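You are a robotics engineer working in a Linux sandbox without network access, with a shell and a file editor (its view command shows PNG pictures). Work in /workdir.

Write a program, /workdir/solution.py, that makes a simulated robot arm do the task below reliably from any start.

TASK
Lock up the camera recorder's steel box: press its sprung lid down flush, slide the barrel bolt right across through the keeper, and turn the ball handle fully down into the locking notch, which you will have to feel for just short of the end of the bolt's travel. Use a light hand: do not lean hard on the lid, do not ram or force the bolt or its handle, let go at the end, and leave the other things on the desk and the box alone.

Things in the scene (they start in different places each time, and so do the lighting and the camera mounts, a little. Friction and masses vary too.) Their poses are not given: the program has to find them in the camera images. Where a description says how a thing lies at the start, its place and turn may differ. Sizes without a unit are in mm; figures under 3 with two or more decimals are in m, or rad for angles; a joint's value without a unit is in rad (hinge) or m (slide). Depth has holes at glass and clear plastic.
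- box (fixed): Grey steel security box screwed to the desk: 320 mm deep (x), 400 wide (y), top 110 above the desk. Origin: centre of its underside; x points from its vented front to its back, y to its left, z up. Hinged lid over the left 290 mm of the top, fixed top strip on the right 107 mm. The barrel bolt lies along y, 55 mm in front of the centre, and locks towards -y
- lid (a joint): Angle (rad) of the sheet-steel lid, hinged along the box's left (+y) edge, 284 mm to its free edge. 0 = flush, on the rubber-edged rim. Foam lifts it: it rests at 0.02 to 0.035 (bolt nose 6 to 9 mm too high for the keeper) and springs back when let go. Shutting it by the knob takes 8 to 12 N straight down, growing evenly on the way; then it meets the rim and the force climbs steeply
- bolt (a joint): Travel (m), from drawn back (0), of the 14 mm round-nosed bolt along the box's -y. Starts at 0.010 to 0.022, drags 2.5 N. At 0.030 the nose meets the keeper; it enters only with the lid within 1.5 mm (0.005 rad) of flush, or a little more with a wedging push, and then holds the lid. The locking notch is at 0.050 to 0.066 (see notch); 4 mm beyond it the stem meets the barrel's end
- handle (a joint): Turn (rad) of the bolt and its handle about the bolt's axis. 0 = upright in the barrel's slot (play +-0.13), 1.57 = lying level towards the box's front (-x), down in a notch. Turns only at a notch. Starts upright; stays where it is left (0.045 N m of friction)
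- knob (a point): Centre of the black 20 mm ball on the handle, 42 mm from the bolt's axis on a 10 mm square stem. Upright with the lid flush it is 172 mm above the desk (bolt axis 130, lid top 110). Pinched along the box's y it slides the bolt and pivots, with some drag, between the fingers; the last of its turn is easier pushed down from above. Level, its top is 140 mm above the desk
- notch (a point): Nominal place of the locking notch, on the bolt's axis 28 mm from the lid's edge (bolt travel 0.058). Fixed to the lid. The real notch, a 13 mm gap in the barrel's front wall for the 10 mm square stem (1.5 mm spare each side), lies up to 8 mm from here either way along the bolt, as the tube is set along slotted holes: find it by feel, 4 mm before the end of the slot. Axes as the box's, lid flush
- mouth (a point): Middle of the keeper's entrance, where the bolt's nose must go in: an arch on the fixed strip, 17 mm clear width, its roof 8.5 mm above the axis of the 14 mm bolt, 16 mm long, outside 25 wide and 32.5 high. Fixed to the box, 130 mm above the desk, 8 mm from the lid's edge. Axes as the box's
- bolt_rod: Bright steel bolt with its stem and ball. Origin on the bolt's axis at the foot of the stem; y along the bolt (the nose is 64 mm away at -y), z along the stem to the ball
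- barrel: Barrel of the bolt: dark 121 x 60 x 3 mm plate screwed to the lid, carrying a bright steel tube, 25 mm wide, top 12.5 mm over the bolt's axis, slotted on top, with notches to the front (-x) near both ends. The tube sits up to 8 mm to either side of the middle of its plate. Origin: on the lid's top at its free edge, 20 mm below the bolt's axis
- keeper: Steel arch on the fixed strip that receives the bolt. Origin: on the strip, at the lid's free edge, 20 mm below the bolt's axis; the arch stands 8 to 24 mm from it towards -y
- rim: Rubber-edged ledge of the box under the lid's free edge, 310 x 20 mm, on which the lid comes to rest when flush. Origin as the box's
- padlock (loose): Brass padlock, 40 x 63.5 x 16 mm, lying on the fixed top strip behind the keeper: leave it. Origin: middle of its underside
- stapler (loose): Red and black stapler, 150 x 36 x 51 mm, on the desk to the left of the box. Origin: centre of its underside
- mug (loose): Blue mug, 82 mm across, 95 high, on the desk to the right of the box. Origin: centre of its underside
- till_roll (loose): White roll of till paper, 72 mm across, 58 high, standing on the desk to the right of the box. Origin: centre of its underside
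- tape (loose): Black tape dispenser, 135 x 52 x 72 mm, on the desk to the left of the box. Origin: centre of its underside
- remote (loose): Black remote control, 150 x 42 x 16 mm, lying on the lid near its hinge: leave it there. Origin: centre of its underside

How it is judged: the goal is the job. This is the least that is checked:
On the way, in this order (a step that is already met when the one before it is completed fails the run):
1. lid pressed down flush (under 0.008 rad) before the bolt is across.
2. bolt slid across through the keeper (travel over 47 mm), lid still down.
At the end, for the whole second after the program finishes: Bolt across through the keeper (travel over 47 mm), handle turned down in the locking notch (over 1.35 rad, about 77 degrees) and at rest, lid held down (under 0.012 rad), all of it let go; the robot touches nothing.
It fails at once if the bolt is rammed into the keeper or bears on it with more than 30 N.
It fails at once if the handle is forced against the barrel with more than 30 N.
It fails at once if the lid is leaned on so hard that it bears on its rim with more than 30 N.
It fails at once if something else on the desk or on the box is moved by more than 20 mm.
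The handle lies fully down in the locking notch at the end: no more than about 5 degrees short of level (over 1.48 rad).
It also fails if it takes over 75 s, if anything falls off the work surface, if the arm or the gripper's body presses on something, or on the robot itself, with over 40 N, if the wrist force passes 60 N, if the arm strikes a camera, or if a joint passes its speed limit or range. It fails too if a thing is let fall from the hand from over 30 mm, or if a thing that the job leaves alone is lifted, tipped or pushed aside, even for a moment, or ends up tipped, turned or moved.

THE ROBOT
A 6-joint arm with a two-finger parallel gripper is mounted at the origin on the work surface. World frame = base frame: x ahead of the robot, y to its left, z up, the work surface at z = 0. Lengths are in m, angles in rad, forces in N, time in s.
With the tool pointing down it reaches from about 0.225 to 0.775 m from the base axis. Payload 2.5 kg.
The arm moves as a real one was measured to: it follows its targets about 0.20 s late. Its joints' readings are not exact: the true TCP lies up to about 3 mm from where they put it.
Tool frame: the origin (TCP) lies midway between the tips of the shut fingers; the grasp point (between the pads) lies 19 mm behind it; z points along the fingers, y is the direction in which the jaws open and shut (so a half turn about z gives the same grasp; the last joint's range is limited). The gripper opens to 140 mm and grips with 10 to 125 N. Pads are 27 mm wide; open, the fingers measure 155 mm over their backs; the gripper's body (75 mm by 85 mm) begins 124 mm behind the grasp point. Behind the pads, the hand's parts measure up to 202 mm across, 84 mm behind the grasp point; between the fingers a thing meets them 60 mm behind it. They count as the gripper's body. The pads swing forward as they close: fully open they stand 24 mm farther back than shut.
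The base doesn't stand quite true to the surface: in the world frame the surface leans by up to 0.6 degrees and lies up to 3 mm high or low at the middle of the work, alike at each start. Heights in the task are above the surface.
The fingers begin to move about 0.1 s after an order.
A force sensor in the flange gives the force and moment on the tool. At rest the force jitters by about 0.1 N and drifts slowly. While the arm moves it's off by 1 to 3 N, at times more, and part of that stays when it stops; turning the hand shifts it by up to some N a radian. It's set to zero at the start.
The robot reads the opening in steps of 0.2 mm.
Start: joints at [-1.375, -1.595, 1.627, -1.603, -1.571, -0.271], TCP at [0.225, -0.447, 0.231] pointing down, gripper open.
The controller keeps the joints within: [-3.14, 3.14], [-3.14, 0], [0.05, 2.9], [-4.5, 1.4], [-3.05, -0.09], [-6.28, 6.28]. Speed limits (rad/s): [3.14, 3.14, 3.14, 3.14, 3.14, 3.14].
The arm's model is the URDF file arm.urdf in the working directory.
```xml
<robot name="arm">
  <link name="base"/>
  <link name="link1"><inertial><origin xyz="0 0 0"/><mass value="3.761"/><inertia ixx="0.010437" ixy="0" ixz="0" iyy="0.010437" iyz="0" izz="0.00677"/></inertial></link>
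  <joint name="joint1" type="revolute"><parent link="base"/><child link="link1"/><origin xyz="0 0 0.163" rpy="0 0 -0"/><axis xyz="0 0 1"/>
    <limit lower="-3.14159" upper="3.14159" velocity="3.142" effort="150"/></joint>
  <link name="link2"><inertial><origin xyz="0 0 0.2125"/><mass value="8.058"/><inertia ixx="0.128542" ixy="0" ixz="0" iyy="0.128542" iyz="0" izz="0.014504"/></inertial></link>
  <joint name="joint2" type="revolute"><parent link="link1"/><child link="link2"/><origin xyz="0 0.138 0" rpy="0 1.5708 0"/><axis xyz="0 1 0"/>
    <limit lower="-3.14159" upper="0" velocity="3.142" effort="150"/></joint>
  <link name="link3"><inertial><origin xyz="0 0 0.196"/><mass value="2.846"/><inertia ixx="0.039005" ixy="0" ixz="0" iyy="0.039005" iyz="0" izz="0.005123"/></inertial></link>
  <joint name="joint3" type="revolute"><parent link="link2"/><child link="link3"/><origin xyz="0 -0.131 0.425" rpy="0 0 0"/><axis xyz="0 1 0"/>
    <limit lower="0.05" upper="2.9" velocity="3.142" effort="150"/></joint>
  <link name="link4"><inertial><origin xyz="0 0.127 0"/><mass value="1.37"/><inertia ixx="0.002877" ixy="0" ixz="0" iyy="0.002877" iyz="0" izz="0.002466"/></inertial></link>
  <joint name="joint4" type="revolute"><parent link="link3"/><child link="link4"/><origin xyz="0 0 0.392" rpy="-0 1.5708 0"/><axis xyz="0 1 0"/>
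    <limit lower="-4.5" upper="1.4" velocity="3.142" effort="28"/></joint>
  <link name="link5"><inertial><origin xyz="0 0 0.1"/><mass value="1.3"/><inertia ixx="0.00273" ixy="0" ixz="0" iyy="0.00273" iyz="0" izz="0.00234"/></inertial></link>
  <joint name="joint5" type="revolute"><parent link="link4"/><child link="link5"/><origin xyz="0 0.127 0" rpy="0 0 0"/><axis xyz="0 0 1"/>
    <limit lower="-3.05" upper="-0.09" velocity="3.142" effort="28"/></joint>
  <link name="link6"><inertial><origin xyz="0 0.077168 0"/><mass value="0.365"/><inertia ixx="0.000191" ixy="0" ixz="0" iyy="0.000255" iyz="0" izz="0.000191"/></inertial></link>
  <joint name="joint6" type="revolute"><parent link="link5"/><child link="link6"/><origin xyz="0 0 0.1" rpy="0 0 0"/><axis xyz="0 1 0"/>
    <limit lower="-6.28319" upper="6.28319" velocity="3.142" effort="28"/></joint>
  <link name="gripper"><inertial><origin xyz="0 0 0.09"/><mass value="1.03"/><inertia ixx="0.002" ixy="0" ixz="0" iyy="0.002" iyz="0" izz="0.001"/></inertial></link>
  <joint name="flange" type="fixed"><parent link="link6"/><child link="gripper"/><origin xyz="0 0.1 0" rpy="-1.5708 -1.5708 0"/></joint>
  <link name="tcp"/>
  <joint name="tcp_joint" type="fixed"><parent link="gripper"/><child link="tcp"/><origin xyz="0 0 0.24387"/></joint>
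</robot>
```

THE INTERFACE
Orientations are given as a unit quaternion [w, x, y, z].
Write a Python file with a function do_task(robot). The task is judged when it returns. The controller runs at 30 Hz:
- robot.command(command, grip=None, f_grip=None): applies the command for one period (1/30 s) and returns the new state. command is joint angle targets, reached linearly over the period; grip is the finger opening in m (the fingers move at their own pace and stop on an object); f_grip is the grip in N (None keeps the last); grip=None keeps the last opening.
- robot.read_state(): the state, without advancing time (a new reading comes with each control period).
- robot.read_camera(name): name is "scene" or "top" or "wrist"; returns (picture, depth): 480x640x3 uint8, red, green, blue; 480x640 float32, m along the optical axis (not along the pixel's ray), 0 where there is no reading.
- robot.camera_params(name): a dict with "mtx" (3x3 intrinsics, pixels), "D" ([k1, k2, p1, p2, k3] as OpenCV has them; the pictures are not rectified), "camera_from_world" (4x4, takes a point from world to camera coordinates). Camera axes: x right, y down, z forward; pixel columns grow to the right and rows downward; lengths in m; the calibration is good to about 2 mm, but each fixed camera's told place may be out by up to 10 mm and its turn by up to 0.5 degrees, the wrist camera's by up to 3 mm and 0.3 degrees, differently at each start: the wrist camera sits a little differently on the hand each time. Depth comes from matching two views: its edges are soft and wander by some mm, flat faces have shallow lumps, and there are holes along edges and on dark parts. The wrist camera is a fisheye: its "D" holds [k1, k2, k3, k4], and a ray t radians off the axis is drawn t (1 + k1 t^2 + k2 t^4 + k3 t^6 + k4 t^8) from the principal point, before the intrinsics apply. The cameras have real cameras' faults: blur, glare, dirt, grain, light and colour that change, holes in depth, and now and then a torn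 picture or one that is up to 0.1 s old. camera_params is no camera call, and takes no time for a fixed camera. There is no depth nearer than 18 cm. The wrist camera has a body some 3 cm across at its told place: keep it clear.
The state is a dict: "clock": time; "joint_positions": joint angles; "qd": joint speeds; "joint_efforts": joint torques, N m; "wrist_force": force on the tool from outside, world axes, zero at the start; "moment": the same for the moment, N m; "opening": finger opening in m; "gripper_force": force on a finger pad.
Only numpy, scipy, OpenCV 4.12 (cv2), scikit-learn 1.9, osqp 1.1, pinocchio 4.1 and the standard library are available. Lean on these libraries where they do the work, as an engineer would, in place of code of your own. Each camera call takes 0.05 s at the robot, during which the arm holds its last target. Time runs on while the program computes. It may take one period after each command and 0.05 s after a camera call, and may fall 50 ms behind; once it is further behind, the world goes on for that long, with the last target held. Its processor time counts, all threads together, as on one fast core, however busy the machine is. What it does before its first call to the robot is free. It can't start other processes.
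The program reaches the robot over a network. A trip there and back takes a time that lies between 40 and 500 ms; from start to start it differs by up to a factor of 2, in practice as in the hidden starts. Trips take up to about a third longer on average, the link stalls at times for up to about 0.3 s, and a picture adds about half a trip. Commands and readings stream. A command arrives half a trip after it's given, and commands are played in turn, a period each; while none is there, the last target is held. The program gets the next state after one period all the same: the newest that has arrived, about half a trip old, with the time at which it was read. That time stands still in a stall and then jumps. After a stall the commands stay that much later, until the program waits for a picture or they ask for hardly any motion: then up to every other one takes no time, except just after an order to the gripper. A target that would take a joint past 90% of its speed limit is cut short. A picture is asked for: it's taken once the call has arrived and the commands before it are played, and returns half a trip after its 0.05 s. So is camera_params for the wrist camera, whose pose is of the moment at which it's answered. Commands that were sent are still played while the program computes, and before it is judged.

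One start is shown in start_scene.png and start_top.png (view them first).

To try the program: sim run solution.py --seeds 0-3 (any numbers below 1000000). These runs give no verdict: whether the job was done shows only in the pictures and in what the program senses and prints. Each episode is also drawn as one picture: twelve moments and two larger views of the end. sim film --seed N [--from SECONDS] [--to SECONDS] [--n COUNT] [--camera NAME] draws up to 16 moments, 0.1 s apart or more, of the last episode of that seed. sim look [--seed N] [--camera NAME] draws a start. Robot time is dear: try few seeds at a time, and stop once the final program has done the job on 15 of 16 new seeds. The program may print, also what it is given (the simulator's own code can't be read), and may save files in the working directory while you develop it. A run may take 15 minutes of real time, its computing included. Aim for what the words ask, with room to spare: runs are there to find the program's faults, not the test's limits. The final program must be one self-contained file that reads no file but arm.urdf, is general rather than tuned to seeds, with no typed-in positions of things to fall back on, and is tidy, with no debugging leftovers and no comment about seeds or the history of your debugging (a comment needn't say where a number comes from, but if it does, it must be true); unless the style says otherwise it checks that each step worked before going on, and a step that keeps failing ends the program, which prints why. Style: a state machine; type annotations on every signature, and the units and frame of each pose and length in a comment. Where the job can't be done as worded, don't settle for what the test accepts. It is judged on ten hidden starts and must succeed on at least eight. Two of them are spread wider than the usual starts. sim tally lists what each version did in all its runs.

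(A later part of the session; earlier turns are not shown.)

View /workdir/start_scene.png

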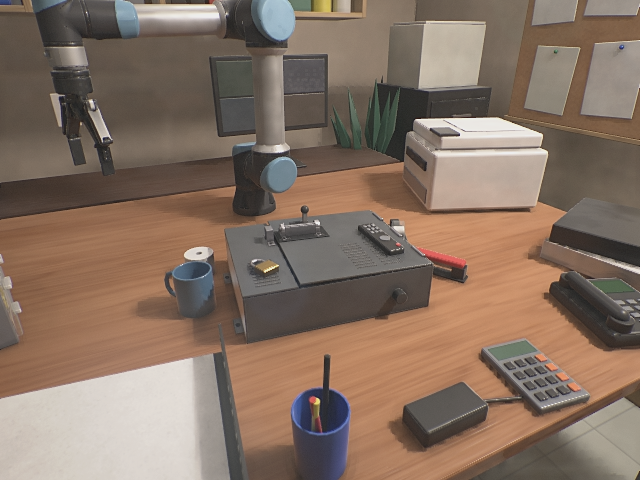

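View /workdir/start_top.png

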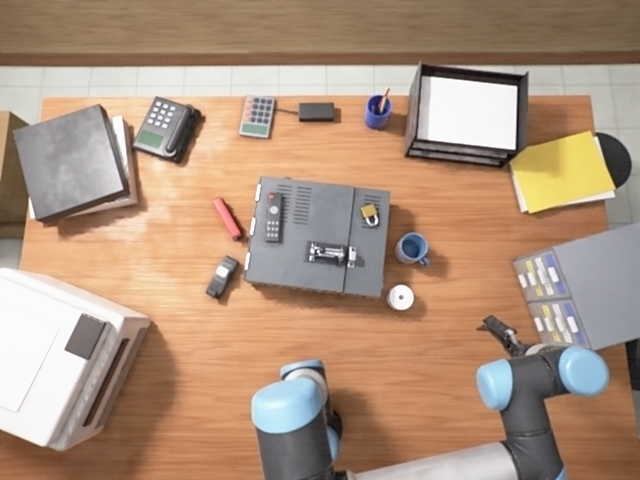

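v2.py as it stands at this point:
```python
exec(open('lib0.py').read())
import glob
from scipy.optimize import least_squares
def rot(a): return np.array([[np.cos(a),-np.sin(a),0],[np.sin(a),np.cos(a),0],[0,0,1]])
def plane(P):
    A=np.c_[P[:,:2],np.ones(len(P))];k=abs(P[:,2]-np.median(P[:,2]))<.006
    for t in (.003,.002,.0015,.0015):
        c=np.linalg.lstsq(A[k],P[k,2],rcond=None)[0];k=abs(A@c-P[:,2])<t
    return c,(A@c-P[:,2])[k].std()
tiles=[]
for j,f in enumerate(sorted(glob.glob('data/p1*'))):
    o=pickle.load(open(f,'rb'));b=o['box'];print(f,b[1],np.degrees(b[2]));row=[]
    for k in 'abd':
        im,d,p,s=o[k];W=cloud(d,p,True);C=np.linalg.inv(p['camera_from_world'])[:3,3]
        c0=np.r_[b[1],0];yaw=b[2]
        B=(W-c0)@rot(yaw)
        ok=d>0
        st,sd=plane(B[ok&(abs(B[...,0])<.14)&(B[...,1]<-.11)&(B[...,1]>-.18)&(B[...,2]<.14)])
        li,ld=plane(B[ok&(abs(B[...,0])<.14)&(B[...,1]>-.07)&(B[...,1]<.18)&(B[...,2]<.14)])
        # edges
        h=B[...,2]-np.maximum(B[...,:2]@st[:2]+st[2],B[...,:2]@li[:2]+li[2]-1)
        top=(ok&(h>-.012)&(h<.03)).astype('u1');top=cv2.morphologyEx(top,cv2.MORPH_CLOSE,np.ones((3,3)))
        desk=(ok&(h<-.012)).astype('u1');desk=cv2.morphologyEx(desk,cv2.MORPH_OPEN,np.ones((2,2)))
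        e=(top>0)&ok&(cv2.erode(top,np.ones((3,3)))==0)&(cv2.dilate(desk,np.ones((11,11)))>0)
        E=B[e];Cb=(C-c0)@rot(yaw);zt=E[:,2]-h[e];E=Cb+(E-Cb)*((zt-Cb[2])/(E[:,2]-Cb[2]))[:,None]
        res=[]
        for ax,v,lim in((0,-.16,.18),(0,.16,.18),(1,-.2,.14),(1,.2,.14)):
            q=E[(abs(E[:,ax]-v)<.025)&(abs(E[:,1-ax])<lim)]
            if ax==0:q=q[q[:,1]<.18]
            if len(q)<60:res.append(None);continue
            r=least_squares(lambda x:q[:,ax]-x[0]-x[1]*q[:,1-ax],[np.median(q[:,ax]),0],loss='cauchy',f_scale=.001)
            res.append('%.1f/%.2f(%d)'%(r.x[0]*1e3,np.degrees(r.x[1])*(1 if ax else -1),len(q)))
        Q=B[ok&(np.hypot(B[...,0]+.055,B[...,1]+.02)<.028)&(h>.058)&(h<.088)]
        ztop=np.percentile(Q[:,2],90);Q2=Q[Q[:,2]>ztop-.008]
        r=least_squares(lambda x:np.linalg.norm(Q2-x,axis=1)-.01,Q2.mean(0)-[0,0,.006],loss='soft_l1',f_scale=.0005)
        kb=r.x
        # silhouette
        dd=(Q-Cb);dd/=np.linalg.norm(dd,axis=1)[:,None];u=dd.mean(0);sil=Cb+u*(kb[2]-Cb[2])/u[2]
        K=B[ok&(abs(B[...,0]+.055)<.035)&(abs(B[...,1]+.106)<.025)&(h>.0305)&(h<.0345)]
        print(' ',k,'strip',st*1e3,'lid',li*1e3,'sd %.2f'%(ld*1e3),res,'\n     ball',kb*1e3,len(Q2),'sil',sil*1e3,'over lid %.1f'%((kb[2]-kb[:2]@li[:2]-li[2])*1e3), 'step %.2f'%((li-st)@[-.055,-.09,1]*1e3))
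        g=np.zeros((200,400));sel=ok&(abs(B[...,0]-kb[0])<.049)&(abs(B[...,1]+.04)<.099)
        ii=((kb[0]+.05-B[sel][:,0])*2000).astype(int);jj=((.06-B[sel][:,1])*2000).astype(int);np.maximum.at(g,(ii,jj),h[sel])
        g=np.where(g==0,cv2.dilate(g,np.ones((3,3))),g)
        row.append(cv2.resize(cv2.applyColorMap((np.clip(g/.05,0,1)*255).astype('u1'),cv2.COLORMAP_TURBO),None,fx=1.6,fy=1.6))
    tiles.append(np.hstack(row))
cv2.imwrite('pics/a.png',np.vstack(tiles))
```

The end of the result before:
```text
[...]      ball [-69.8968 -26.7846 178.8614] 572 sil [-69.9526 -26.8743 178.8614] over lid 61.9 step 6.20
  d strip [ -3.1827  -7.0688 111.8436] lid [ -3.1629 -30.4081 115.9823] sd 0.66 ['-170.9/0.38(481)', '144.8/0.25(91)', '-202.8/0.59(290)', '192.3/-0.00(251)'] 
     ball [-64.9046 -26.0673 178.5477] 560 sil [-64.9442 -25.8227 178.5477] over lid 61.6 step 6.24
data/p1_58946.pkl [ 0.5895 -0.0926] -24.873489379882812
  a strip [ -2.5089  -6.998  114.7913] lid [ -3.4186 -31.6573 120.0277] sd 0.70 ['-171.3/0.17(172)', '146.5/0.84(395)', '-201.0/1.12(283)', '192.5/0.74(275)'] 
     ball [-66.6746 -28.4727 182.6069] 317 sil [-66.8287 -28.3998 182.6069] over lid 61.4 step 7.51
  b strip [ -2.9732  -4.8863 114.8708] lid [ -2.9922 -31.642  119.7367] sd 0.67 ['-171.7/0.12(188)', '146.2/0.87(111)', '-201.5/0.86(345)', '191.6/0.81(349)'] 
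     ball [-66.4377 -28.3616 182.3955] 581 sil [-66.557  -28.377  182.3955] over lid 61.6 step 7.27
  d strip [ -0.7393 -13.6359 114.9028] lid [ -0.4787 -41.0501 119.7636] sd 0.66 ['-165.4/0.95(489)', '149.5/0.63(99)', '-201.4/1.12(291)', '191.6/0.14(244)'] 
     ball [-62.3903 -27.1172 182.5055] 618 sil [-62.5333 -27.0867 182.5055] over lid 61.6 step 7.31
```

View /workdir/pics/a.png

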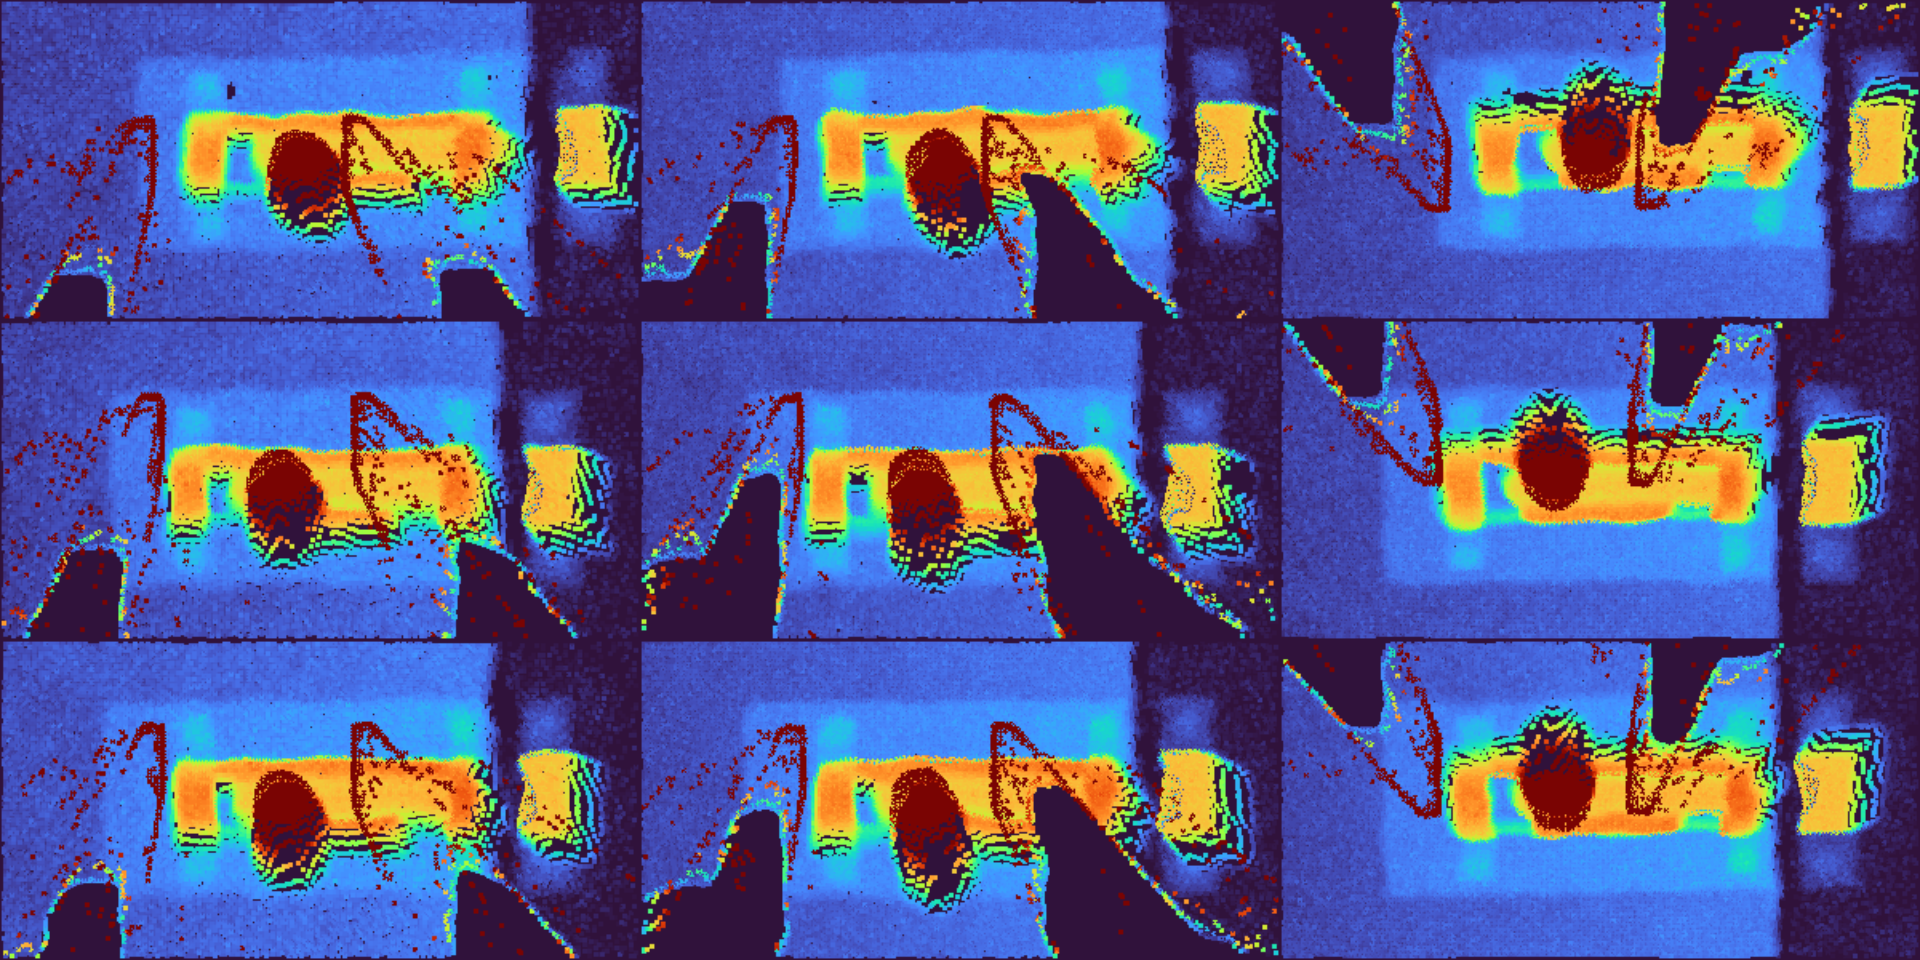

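```bash
cd /workdir; cat > probe2.py <<'E'
exec(open('lib0.py').read())
from scipy.optimize import least_squares
def rot(a): return np.array([[np.cos(a),-np.sin(a),0],[np.sin(a),np.cos(a),0],[0,0,1]])
def plane(P):
    A=np.c_[P[:,:2],np.ones(len(P))];k=abs(P[:,2]-np.median(P[:,2]))<.006
    for t in (.003,.002,.0015,.0015):
        c=np.linalg.lstsq(A[k],P[k,2],rcond=None)[0];k=abs(A@c-P[:,2])<t
    return c
def do_task(robot):
    s=robot.read_state();q=np.array(s['joint_positions']);out={};log=[];tag='go'
    p=robot.camera_params('top');im,d=robot.read_camera('top');out['top']=(im,d,p)
    b=findbox(d,p);print(b);yaw=b[2];c0=np.r_[b[1],0]
    def cmd(qq,**k):
        nonlocal s
        s=robot.command(qq,**k);log.append((tag,np.array(qq),s))
    def go(T,t,g):
        nonlocal q
        q1=ik(T,q);n=int(t*30)
        for i in range(1,n+1):
            u=i/n;cmd(q+(q1-q)*u**3*(10-15*u+6*u*u),grip=g)
        q=q1
        wait(.5)
    def wait(t,**k):
        for i in range(int(t*30)):cmd(q,**k)
    def shot(k):
        im,d=robot.read_camera('wrist');p=robot.camera_params('wrist');out[k]=(im,d,p,robot.read_state());return d,p
    go(pose(c0+rot(yaw)@[-.055,-.02,.23],yaw),2.5,.06);d,p=shot('a')
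    W=cloud(d,p,True);ok=d>0;B=(W-c0)@rot(yaw)
    st=plane(B[ok&(abs(B[...,0])<.14)&(B[...,1]<-.11)&(B[...,1]>-.18)&(B[...,2]<.14)])
    h=B[...,2]-B[...,:2]@st[:2]-st[2]
    Q=B[ok&(np.hypot(B[...,0]+.055,B[...,1]+.02)<.035)&(h>.058)&(h<.084)];Q2=Q[Q[:,2]>np.percentile(Q[:,2],90)-.008]
    kb=least_squares(lambda x:np.linalg.norm(Q2-x,axis=1)-.01,Q2.mean(0)-[0,0,.006],loss='cauchy',f_scale=.0005).x
    K=c0+rot(yaw)@kb;print('ball',kb);yaw+=np.radians(-.7);R=rot(yaw);out['K']=K;out['R']=R
    x=np.array([0,0,-.011])
    go(pose(K+[0,0,.03],yaw),1,.04);go(pose(K+x,yaw),1.2,.04);shot('b');wait(.5)
    f0=s['wrist_force'].copy();out['f0']=f0
    tag='grip';wait(1.5,grip=0.,f_grip=30.);shot('c')
    f=lambda:(s['wrist_force']-f0)@R
    def mv(v,stop,n):
        nonlocal q,x
        for i in range(int(n*30)):
            if stop():break
            x=x+np.array(v)/30;q=ik(pose(K+R@x,yaw),q);cmd(q)
    tag='press';mv([0,0,-.0015],lambda:f()[2]>16,10);wait(1.5);shot('d')
    tag='slide';mv([0,-.003,0],lambda:abs(f()[1])>14,9);
    tag='lift';mv([0,0,.001],lambda:f()[2]<4,4);wait(1)
    tag='slide2';mv([0,-.0015,0],lambda:abs(f()[1])>10,25);wait(1.5);shot('e')
    tag='back';mv([0,.002,0],lambda:False,2.7);wait(1)
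    tag='turn';x0=x.copy()
    for a in np.linspace(0,1.6,240):
        if np.linalg.norm(f())>18:print('stop',a);break
        x=x0+.042*np.array([-np.sin(a),0,np.cos(a)-1]);q=ik(pose(K+R@x,yaw),q);cmd(q)
    wait(1);shot('f');tag='rel';wait(1,grip=.036)
    go(pose(K+R@x+[0,0,.07],yaw),1.2,.036);shot('g')
    out['log']=log
    pickle.dump(out,open('data/p2_%d.pkl'%(b[1][0]*1e5),'wb'))
E
sim run probe2.py --seeds 0
cat > plot.py <<'E'
import numpy as np,cv2
def plot(panels,t,fn,marks=(),W=1800,H=230):
    ims=[]
    for name,ys in panels:
        im=np.full((H,W,3),255,'u1');lo=min(y.min() for y in ys);hi=max(y.max() for y in ys)+1e-9
        X=lambda v:(60+(v-t[0])/(t[-1]-t[0])*(W-70));Y=lambda v:H-12-(v-lo)/(hi-lo)*(H-30)
        st=min([s for s in(.1,.2,.5,1,2,5,10,20,50,100) if (hi-lo)/s<11] or [100])
        for v in np.arange(np.ceil(lo/st)*st,hi,st):
            cv2.line(im,(60,int(Y(v))),(W,int(Y(v))),(220,)*3);cv2.putText(im,'%g'%round(v,2),(2,int(Y(v))+4),0,.4,(0,0,0))
        for v in np.arange(np.ceil(t[0]),t[-1],2):cv2.putText(im,'%d'%v,(int(X(v)),H-1),0,.35,(0,0,0))
        for v,l in marks:cv2.line(im,(int(X(v)),0),(int(X(v)),H),(180,)*3);cv2.putText(im,l,(int(X(v))+2,24),0,.4,(90,0,90))
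        for y,c in zip(ys,[(0,0,220),(0,150,0),(220,0,0),(0,0,0)]):cv2.polylines(im,[np.c_[X(t),Y(y)].astype('i4')],False,c)
        cv2.putText(im,name,(70,11),0,.45,(0,0,0));ims.append(im)
    cv2.imwrite(fn,np.vstack(ims))
E
cat > v3.py <<'E'
exec(open('lib0.py').read())
import glob,sys,os
from plot import plot
o=pickle.load(open(max(glob.glob('data/p2*'),key=os.path.getmtime),'rb'));L=[l for l in o['log'] if l[0]!='go']
t=np.array([l[2]['clock'] for l in L]);R=o['R'];K=o['K']
c=np.array([(fk(l[1])[:3,3]-K)@R for l in L])*1e3;x=np.array([(fk(l[2]['joint_positions'])[:3,3]-K)@R for l in L])*1e3
f=np.array([(l[2]['wrist_force']-o['f0'])@R for l in L]);mk=[(t[i],L[i][0]) for i in range(len(L)) if i==0 or L[i][0]!=L[i-1][0]]
plot([('force',f.T),('meas',x.T),('cmd-meas',np.clip(c-x,-3,3).T),('open',[np.clip([l[2]['opening']*1e3 for l in L],15,22)]),('gf',[np.array([l[2]['gripper_force'] for l in L])])],t,'pics/a.png',mk)
cv2.imwrite('pics/b.png',np.vstack([np.hstack([cv2.resize(o[k][0][170:370,220:480,::-1],None,fx=2.4,fy=2.4) for k in r]) for r in('bcd','efg')]))
E
python3 v3.py
```

View /workdir/pics/a.png

View /workdir/pics/b.png

```text
seed 0: ran (64.5 s, 0.29 s of it while the program computed)
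  peaks (forces smoothed over 0.04 s; joint_speed as a share of its limit): {'wrist_N': 20.09, 'joint_speed': 0.23}
  printed:
    (0.017055629491806, array([ 0.5895, -0.0926]), np.float64(-0.43412428613879767), 0.33115440607070923, 0.4059012234210968, np.float64(0.1165000136549722))
    ball [-0.0671 -0.028   0.1825]
seed 0 drawn, picture: /workdir/pics/film_5_0.png
1 run
```

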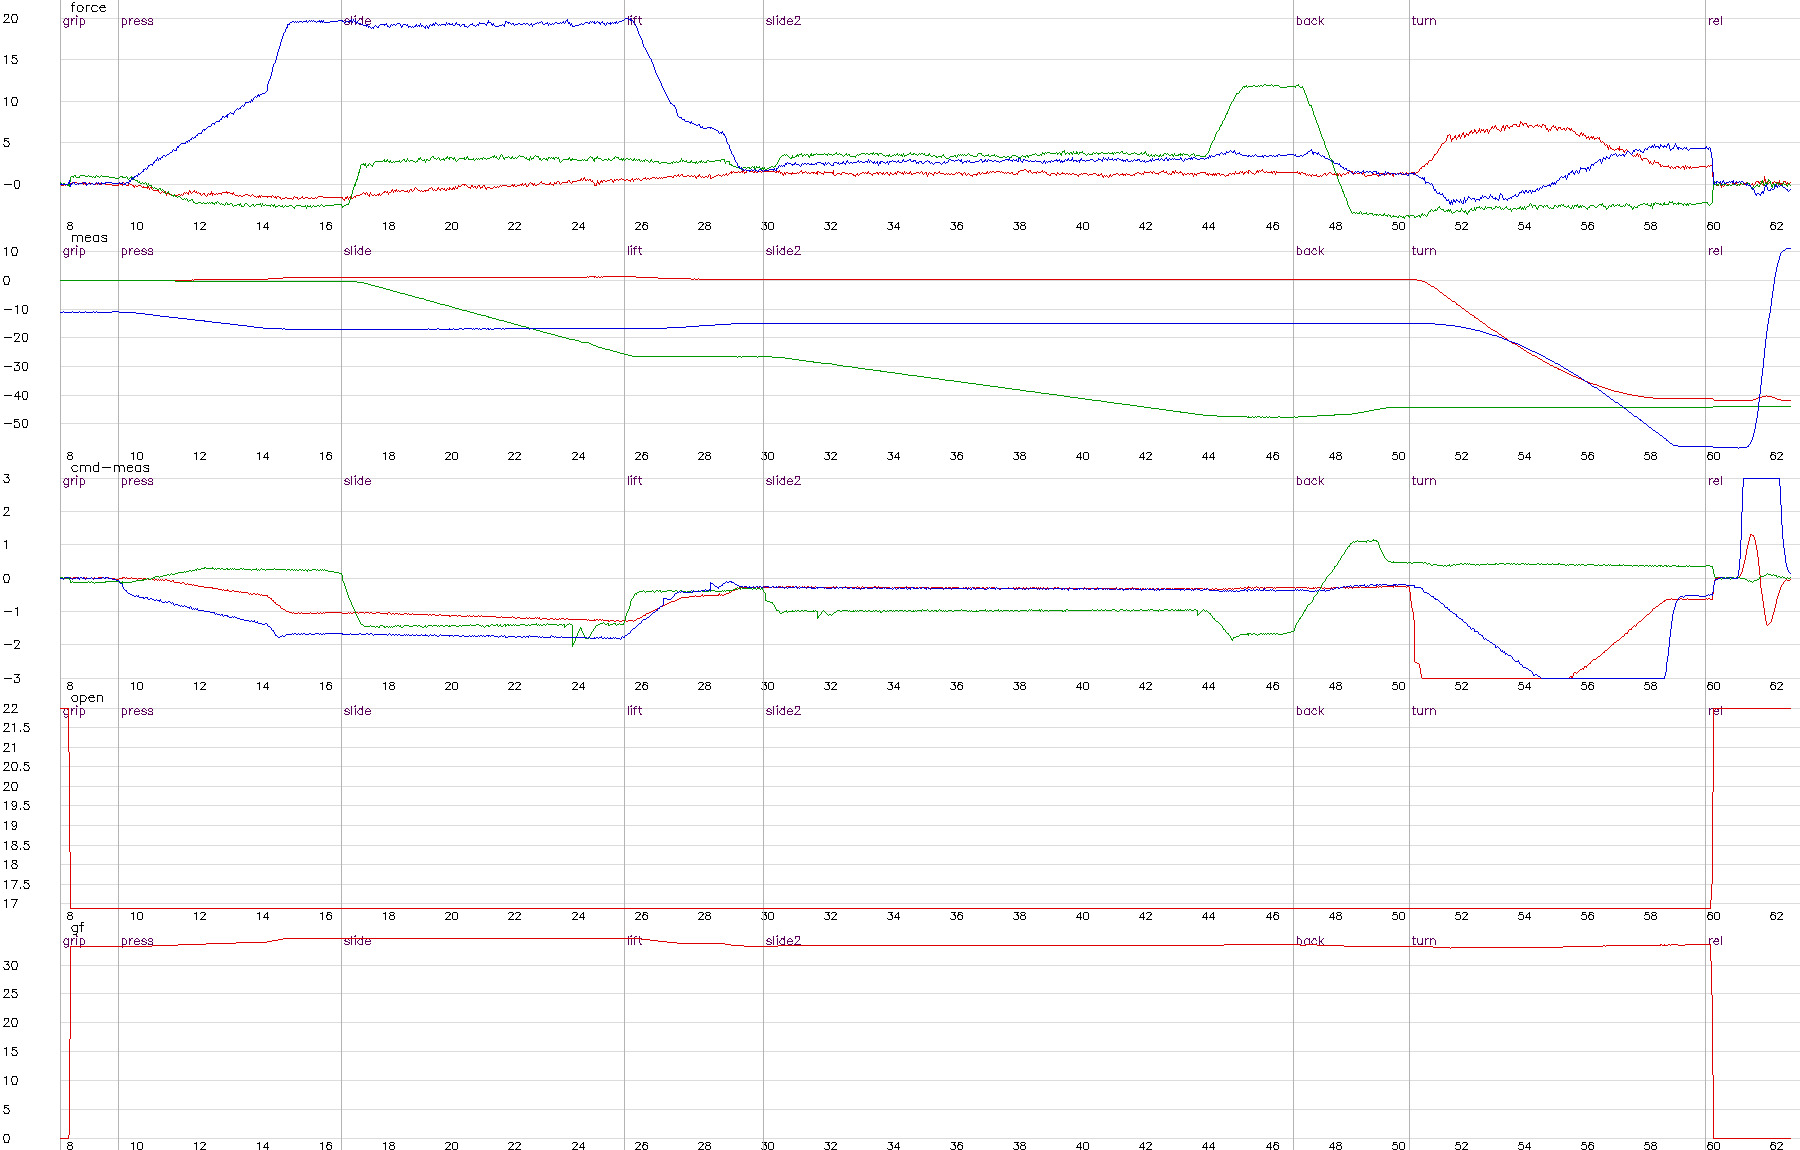

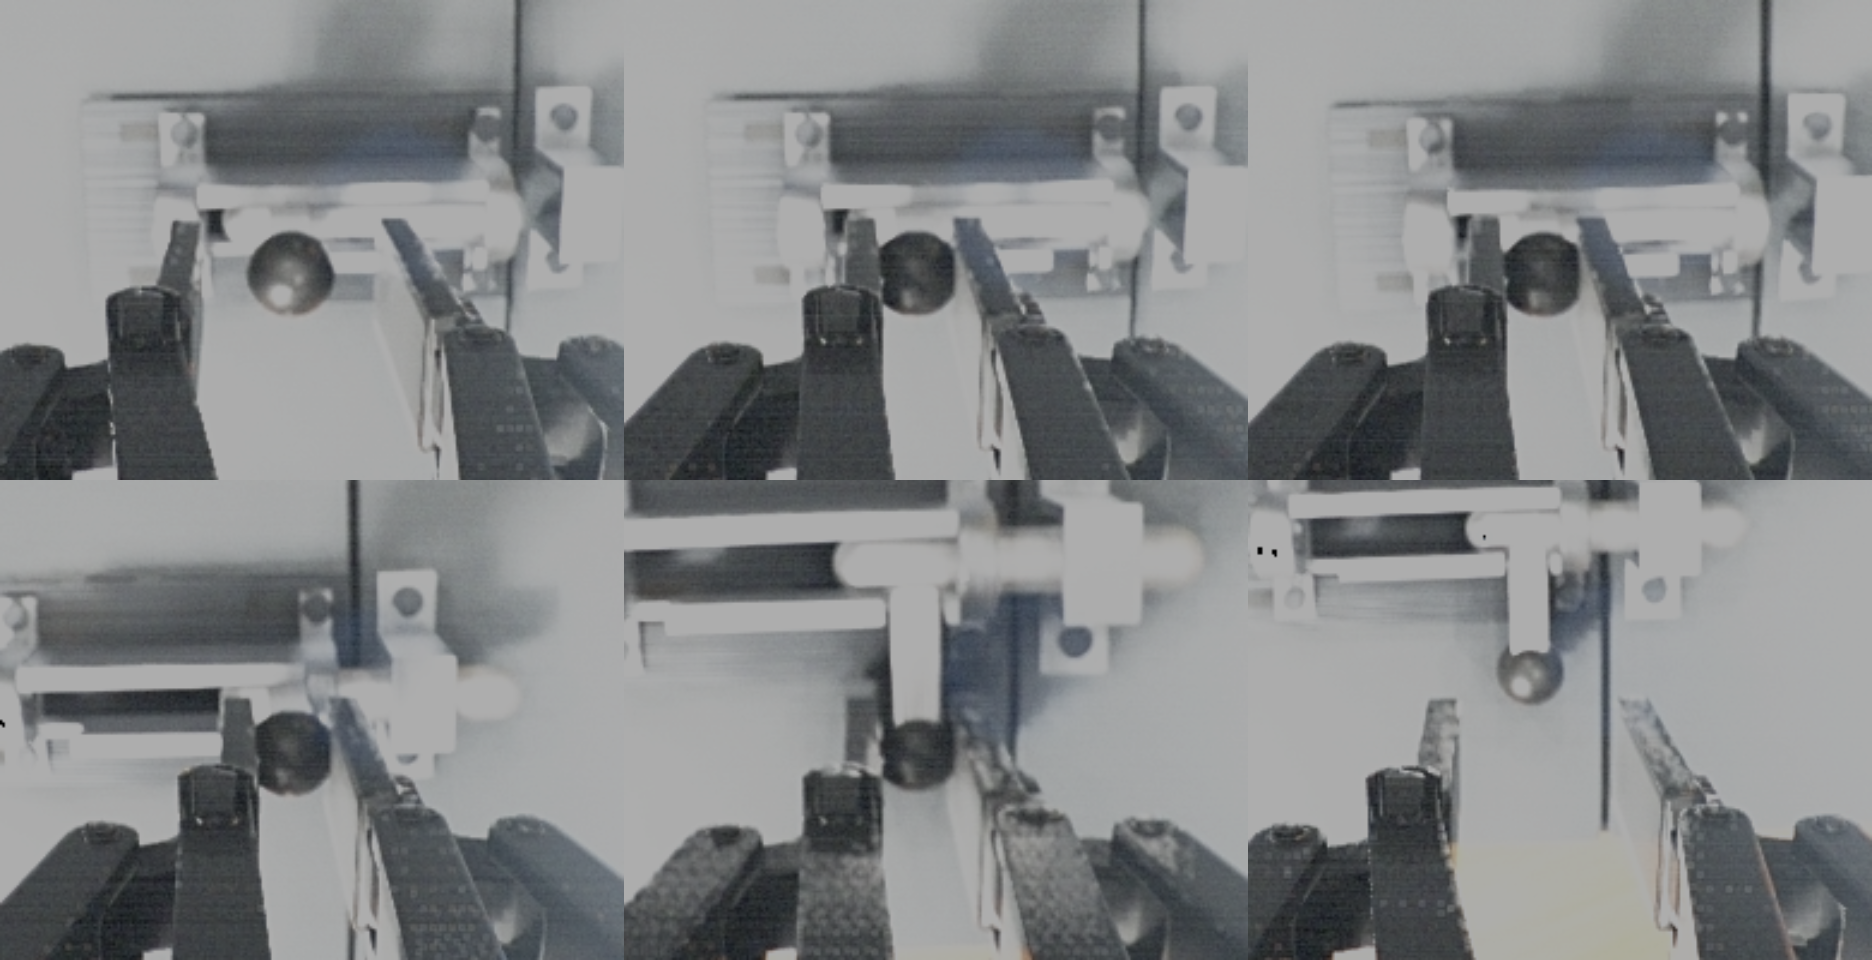

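```bash
cd /workdir; cat >> v3.py <<'E'
from scipy.optimize import least_squares
tags=np.array([l[0] for l in L])
for a,b,n in((13.5,15.2,3),(43.3,45.3,3),(46.8,52,6),(52,59.8,10)):
    for i in np.where((t>a)&(t<b))[0][::n]:print('%.2f'%t[i],tags[i],np.round(c[i],2),np.round(x[i],2),np.round(f[i],1))
    print()
def plane(P):
    A=np.c_[P[:,:2],np.ones(len(P))];k=abs(P[:,2]-np.median(P[:,2]))<.006
    for t in (.003,.002,.0015,.0015):
        c=np.linalg.lstsq(A[k],P[k,2],rcond=None)[0];k=abs(A@c-P[:,2])<t
    return c
for k in 'abcdefg':
    im,d,p,s=o[k];B=(cloud(d,p,True)-K)@R;ok=d>0;tcp=(fk(s['joint_positions'])[:3,3]-K)@R
    st=plane(B[ok&(abs(B[...,0]-.05)<.14)&(B[...,1]<-.085)&(B[...,1]>-.16)&(B[...,2]<-.04)&(B[...,2]>-.08)])
    li=plane(B[ok&(abs(B[...,0]-.05)<.14)&(B[...,1]>-.05)&(B[...,1]<.16)&(B[...,2]<-.04)&(B[...,2]>-.08)])
    g={'a':[0,0,0],'g':[-.042,-.044,-.046]}.get(k,tcp+[0,0,.011])
    Q=B[ok&(np.linalg.norm(B-g,axis=2)<.014)&(abs(B[...,1]-g[1])<.007)&(B[...,2]>g[2]+.003)]
    kb=least_squares(lambda x:np.linalg.norm(Q-x,axis=1)-.01,g,loss='cauchy',f_scale=.0005).x
    print(k,'ball',kb*1e3,'rel tcp',(kb-tcp)*1e3,'over lid %.2f strip %.2f'%((kb[2]-kb[:2]@li[:2]-li[2])*1e3,(kb[2]-kb[:2]@st[:2]-st[2])*1e3),'step %.2f'%((li-st)@[0,-.066,1]*1e3), 'angle',(st-li)[1])
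E
python3 v3.py; cat > v4.py <<'E'
exec(open('lib0.py').read())
import glob
tiles=[]
for j,f in enumerate(sorted(glob.glob('data/p1*'))):
    o=pickle.load(open(f,'rb'));row=[]
    for k in 'abd':
        im,d,p,s=o[k];T=fk(s['joint_positions']);B=(cloud(d,p,True)-T[:3,3])@T[:3,:3]
        sel=(d>0)&(abs(B[...,0])<.025)&(abs(B[...,1])<.06)&(B[...,2]<.015)&(B[...,2]>-.04);P=B[sel]
        g=np.zeros((300,620,3),'u1')
        for q in P:cv2.circle(g,(int(310+q[1]*5000),int(150-q[0]*5000)),1,cv2.applyColorMap(np.uint8([[(q[2]+.04)/.055*255]]),cv2.COLORMAP_TURBO)[0,0].tolist(),-1)
        for y in(-.03,.03):cv2.line(g,(int(310+y*5000),0),(int(310+y*5000),300),(255,)*3)
        cv2.line(g,(0,83),(620,83),(255,)*3)
        row.append(g);P=P[(P[:,2]<-.008)&(P[:,2]>-.035)&(P[:,0]>.005)]
        print(k,[np.round(np.median(P[P[:,1]*sg>0],axis=0)*1e3,1) for sg in(-1,1)])
    tiles.append(np.hstack(row))
cv2.imwrite('pics/c.png',np.vstack(tiles))
E
python3 v4.py
```

View /workdir/pics/c.png

```text
13.53 press [ -0.    -0.   -16.85] [  0.42  -0.29 -15.62] [-1.4 -2.4  9.2]
13.62 press [ -0.  -0. -17.] [  0.44  -0.29 -15.75] [-1.4 -2.7  9.4]
13.73 press [ -0.    -0.   -17.15] [  0.45  -0.26 -15.89] [-1.2 -2.5  9.8]
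13.83 press [ -0.   -0.  -17.3] [  0.48  -0.26 -16.  ] [-1.4 -2.7  9.9]
13.93 press [ -0.    -0.   -17.45] [  0.47  -0.26 -16.15] [-1.4 -2.4 10.4]
14.03 press [ -0.   -0.  -17.6] [  0.5   -0.28 -16.27] [-1.6 -2.4 10.5]
14.13 press [ -0.    -0.   -17.75] [  0.5   -0.23 -16.38] [-1.4 -2.4 10.6]
14.22 press [ -0.   -0.  -17.9] [  0.52  -0.25 -16.52] [-1.5 -2.3 10.9]
14.33 press [ -0.    -0.   -18.05] [  0.52  -0.26 -16.69] [-1.5 -2.5 11.1]
14.43 press [ -0.   -0.  -18.2] [  0.59  -0.25 -16.73] [-1.5 -2.6 12.2]
14.53 press [ -0.    -0.   -18.35] [  0.67  -0.24 -16.79] [-1.4 -2.5 13.9]
14.62 press [ -0.   -0.  -18.5] [  0.74  -0.26 -16.79] [-1.5 -2.8 14.6]
14.73 press [ -0.    -0.   -18.65] [  0.81  -0.25 -16.86] [-1.5 -2.6 16.1]
14.83 press [ -0.    -0.   -18.65] [  0.9   -0.26 -16.9 ] [-1.8 -2.7 17.3]
14.93 press [ -0.    -0.   -18.65] [  0.97  -0.26 -16.93] [-1.6 -2.6 18.4]
15.03 press [ -0.    -0.   -18.65] [  1.01  -0.25 -16.95] [-1.7 -2.7 19.2]
15.13 press [ -0.    -0.   -18.65] [  1.04  -0.24 -16.95] [-1.7 -2.5 19.5]

43.31 slide2 [ -0.   -46.85 -15.25] [  0.32 -45.9  -14.89] [1.5 3.4 3.1]
43.41 slide2 [ -0.   -47.   -15.25] [  0.31 -46.03 -14.92] [1.1 3.7 2.8]
43.51 slide2 [ -0.   -47.15 -15.25] [  0.32 -46.18 -14.91] [1.1 3.6 3. ]
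43.61 slide2 [ -0.   -47.3  -15.25] [  0.32 -46.35 -14.91] [1.1 3.3 3.1]
43.71 slide2 [ -0.   -47.45 -15.25] [  0.31 -46.48 -14.9 ] [1.3 3.6 3. ]
43.81 slide2 [ -0.   -47.6  -15.25] [  0.32 -46.64 -14.92] [1.2 3.3 3.1]
43.88 slide2 [ -0.   -47.75 -15.25] [  0.32 -46.73 -14.9 ] [1.3 3.4 3. ]
44.01 slide2 [ -0.   -47.9  -15.25] [  0.33 -46.94 -14.88] [1.4 3.4 3.1]
44.10 slide2 [ -0.   -48.05 -15.25] [  0.34 -47.06 -14.9 ] [1.4 3.3 3.1]
44.21 slide2 [ -0.   -48.2  -15.25] [  0.33 -47.17 -14.9 ] [1.1 3.8 3.1]
44.31 slide2 [ -0.   -48.35 -15.25] [  0.33 -47.23 -14.88] [1.2 4.9 3.5]
44.41 slide2 [ -0.   -48.5  -15.25] [  0.34 -47.28 -14.87] [1.1 5.4 3.3]
44.50 slide2 [ -0.   -48.65 -15.25] [  0.34 -47.34 -14.86] [1.3 6.4 3.5]
44.61 slide2 [ -0.   -48.8  -15.25] [  0.34 -47.36 -14.85] [1.2 7.1 3.8]
44.71 slide2 [ -0.   -48.95 -15.25] [  0.35 -47.42 -14.84] [1.1 7.8 3.7]
44.80 slide2 [ -0.   -49.1  -15.25] [  0.33 -47.42 -14.88] [1.1 8.5 3.9]
44.91 slide2 [ -0.   -49.25 -15.25] [  0.3  -47.51 -14.89] [1.3 9.5 4. ]
45.01 slide2 [ -0.   -49.35 -15.25] [  0.33 -47.56 -14.85] [ 1.3 10.1  3.8]
45.10 slide2 [ -0.   -49.35 -15.25] [  0.32 -47.6  -14.87] [ 1.3 10.9  3.6]
45.21 slide2 [ -0.   -49.35 -15.25] [  0.3  -47.66 -14.87] [ 1.5 11.3  3.6]

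46.89 back [ -0.   -49.28 -15.25] [  0.3  -47.67 -14.87] [ 1.4 11.8  3.5]
47.08 back [ -0.   -48.88 -15.25] [  0.29 -47.66 -14.88] [ 1.4 11.8  3.4]
47.29 back [ -0.   -48.48 -15.25] [  0.28 -47.52 -14.88] [ 1.3 10.8  3.6]
47.49 back [ -0.   -48.08 -15.25] [  0.3  -47.38 -14.84] [1.1 8.9 3.8]
47.68 back [ -0.   -47.68 -15.25] [  0.29 -47.28 -14.86] [0.9 7.  3.8]
47.89 back [ -0.   -47.28 -15.25] [  0.3  -47.19 -14.9 ] [1.3 5.  3.3]
48.09 back [ -0.   -46.88 -15.25] [  0.29 -47.05 -14.94] [1.3 3.  2.7]
48.29 back [ -0.   -46.48 -15.25] [  0.29 -46.9  -14.96] [1.3 1.  2.5]
48.49 back [ -0.   -46.08 -15.25] [  0.28 -46.8  -14.99] [ 1.2 -0.9  2. ]
48.69 back [ -0.   -45.68 -15.25] [  0.29 -46.64 -14.99] [ 1.5 -2.8  1.6]
48.89 back [ -0.   -45.28 -15.25] [  0.28 -46.39 -15.03] [ 1.4 -3.5  1.4]
49.09 back [ -0.   -44.88 -15.25] [  0.3  -45.98 -15.01] [ 1.2 -3.6  1.5]
49.28 back [ -0.   -44.48 -15.25] [  0.28 -45.61 -15.01] [ 1.  -3.6  1.5]
49.48 back [ -0.   -44.08 -15.25] [  0.27 -45.19 -15.04] [ 1.2 -3.7  1.6]
49.69 back [ -0.   -43.95 -15.25] [  0.27 -44.79 -15.03] [ 1.3 -3.8  1.2]
49.88 back [ -0.   -43.95 -15.25] [  0.26 -44.48 -15.04] [ 1.3 -3.9  1.5]
50.08 back [ -0.   -43.95 -15.25] [  0.23 -44.42 -15.06] [ 1.3 -3.9  1.3]
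50.28 back [ -0.   -43.95 -15.25] [  0.26 -44.41 -15.06] [ 1.5 -3.9  1.2]
50.48 back [ -0.   -43.95 -15.25] [  0.27 -44.41 -15.02] [ 1.4 -3.8  1.3]
50.69 turn [ -0.84 -43.95 -15.26] [  0.25 -44.42 -15.05] [ 1.4 -3.8  1.2]
50.89 turn [ -2.53 -43.95 -15.33] [  0.07 -44.43 -15.03] [ 1.7 -3.8  0.8]
51.09 turn [ -4.21 -43.95 -15.46] [ -0.6  -44.41 -15.04] [ 2.4 -3.8  0.1]
51.29 turn [ -5.89 -43.95 -15.66] [ -1.91 -44.33 -15.11] [ 2.9 -3.1  0. ]
51.49 turn [ -7.55 -43.95 -15.93] [ -3.47 -44.33 -15.25] [ 4.1 -2.8 -1.1]
51.69 turn [ -9.2  -43.95 -16.27] [ -5.06 -44.34 -15.44] [ 5.1 -3.2 -1.5]
51.89 turn [-10.84 -43.95 -16.67] [ -6.64 -44.31 -15.68] [ 5.8 -3.1 -2.4]

52.02 turn [-11.92 -43.95 -16.98] [ -7.73 -44.33 -15.88] [ 5.9 -3.3 -2.2]
52.36 turn [-14.59 -43.95 -17.87] [-10.44 -44.37 -16.53] [ 5.8 -3.2 -2.2]
52.68 turn [-17.19 -43.95 -18.93] [-13.04 -44.34 -17.32] [ 6.4 -3.1 -2.1]
53.02 turn [-19.72 -43.95 -20.17] [-15.71 -44.37 -18.33] [ 6.6 -2.9 -1.6]
53.36 turn [-22.15 -43.95 -21.57] [-18.24 -44.37 -19.52] [ 6.5 -2.8 -1.8]
53.69 turn [-24.49 -43.95 -23.13] [-20.63 -44.38 -20.83] [ 7.1 -2.9 -1.9]
54.02 turn [-26.72 -43.95 -24.85] [-23.01 -44.36 -22.37] [ 7.  -2.9 -1.3]
54.36 turn [-28.83 -43.95 -26.71] [-25.18 -44.37 -23.97] [ 6.8 -2.7 -1. ]
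54.69 turn [-30.81 -43.95 -28.7 ] [-27.33 -44.35 -25.74] [ 7.1 -2.6 -0.7]
55.02 turn [-32.65 -43.95 -30.83] [-29.3  -44.35 -27.62] [ 6.6 -2.9 -0.1]
55.36 turn [-34.34 -43.95 -33.07] [-31.19 -44.34 -29.72] [ 6.8 -2.7  0.8]
55.69 turn [-35.88 -43.95 -35.42] [-32.92 -44.35 -31.87] [ 6.4 -2.9  1.4]
56.02 turn [-37.26 -43.95 -37.87] [-34.52 -44.35 -34.18] [ 6.2 -2.8  1.9]
56.36 turn [-38.47 -43.95 -40.41] [-35.96 -44.35 -36.57] [ 5.8 -2.5  2.4]
56.68 turn [-39.52 -43.95 -43.02] [-37.24 -44.33 -39.03] [ 5.2 -2.3  2.8]
57.02 turn [-40.38 -43.95 -45.69] [-38.38 -44.33 -41.66] [ 4.2 -2.5  3.4]
57.36 turn [-41.06 -43.95 -48.42] [-39.32 -44.34 -44.32] [ 4.1 -2.6  3.6]
57.69 turn [-41.56 -43.95 -51.19] [-40.1  -44.32 -47.05] [ 3.4 -2.9  4. ]
58.02 turn [-41.87 -43.95 -53.98] [-40.7  -44.31 -49.8 ] [ 3.1 -2.3  4.2]
58.35 turn [-42.   -43.95 -56.79] [-41.09 -44.33 -52.53] [ 2.8 -2.4  4.8]
58.67 turn [-41.98 -43.95 -58.48] [-41.29 -44.32 -55.25] [ 2.2 -2.4  4.6]
59.02 turn [-41.98 -43.95 -58.48] [-41.35 -44.32 -57.67] [ 2.  -2.3  4.9]
59.35 turn [-41.98 -43.95 -58.48] [-41.35 -44.31 -57.95] [ 1.9 -2.6  4.4]

a ball [ 0.0585 -0.012   0.0335] rel tcp [-11.9481  -8.1221 -47.4284] over lid 61.67 strip 67.22 step 7.32 angle 0.026753148695753952
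b ball [ 0.5525 -0.4189 -0.0944] rel tcp [ 0.5312 -0.4085 10.8941] over lid 61.76 strip 67.40 step 7.37 angle 0.026220812694031287
c ball [ 0.4775 -0.0948 -0.222 ] rel tcp [ 0.4729 -0.2173 10.7604] over lid 61.86 strip 67.19 step 7.03 angle 0.0257764966648837
d ball [ 1.6878 -1.0423 -5.9416] rel tcp [ 0.6306 -0.8017 11.0335] over lid 61.72 strip 61.81 step 0.11 angle 0.00029016686215190685
e ball [  1.0583 -47.685   -4.1142] rel tcp [ 0.7417 -0.0049 10.7499] over lid 61.73 strip 63.09 step 1.49 angle 0.006832899938133512
f ball [-39.4394 -45.2475 -46.9856] rel tcp [ 1.883  -0.925  10.9659] over lid 18.91 strip 20.59 step 1.80 angle 0.006094279153042691
g ball [-39.3999 -45.0885 -46.6972] rel tcp [  2.5903  -1.1402 -58.2242] over lid 18.77 strip 20.48 step 1.86 angle 0.007785182878590126
a [array([ 10.9, -34.7, -24.7]), array([ 11.4,  29.1, -22. ])]
b [array([ 11. , -34.1, -24. ]), array([ 11.2,  29.1, -22.5])]
d [array([ 11.1, -34.2, -24.5]), array([ 11.5,  29.3, -22.7])]
a [array([ 10.6, -31.9, -23. ]), array([ 10.2,  32.3, -24.2])]
b [array([ 10.8, -32.1, -22.9]), array([ 10.2,  32.2, -23.9])]
d [array([ 10.7, -31.9, -23.5]), array([ 10.2,  31.9, -23.9])]
a [array([ 11. , -31.9, -24.8]), array([ 10.7,  31.7, -23.8])]
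b [array([ 10.8, -32.1, -24.4]), array([ 10.9,  31.6, -24.2])]
d [array([ 11. , -32. , -24.2]), array([ 10.7,  31.6, -24.1])]
```

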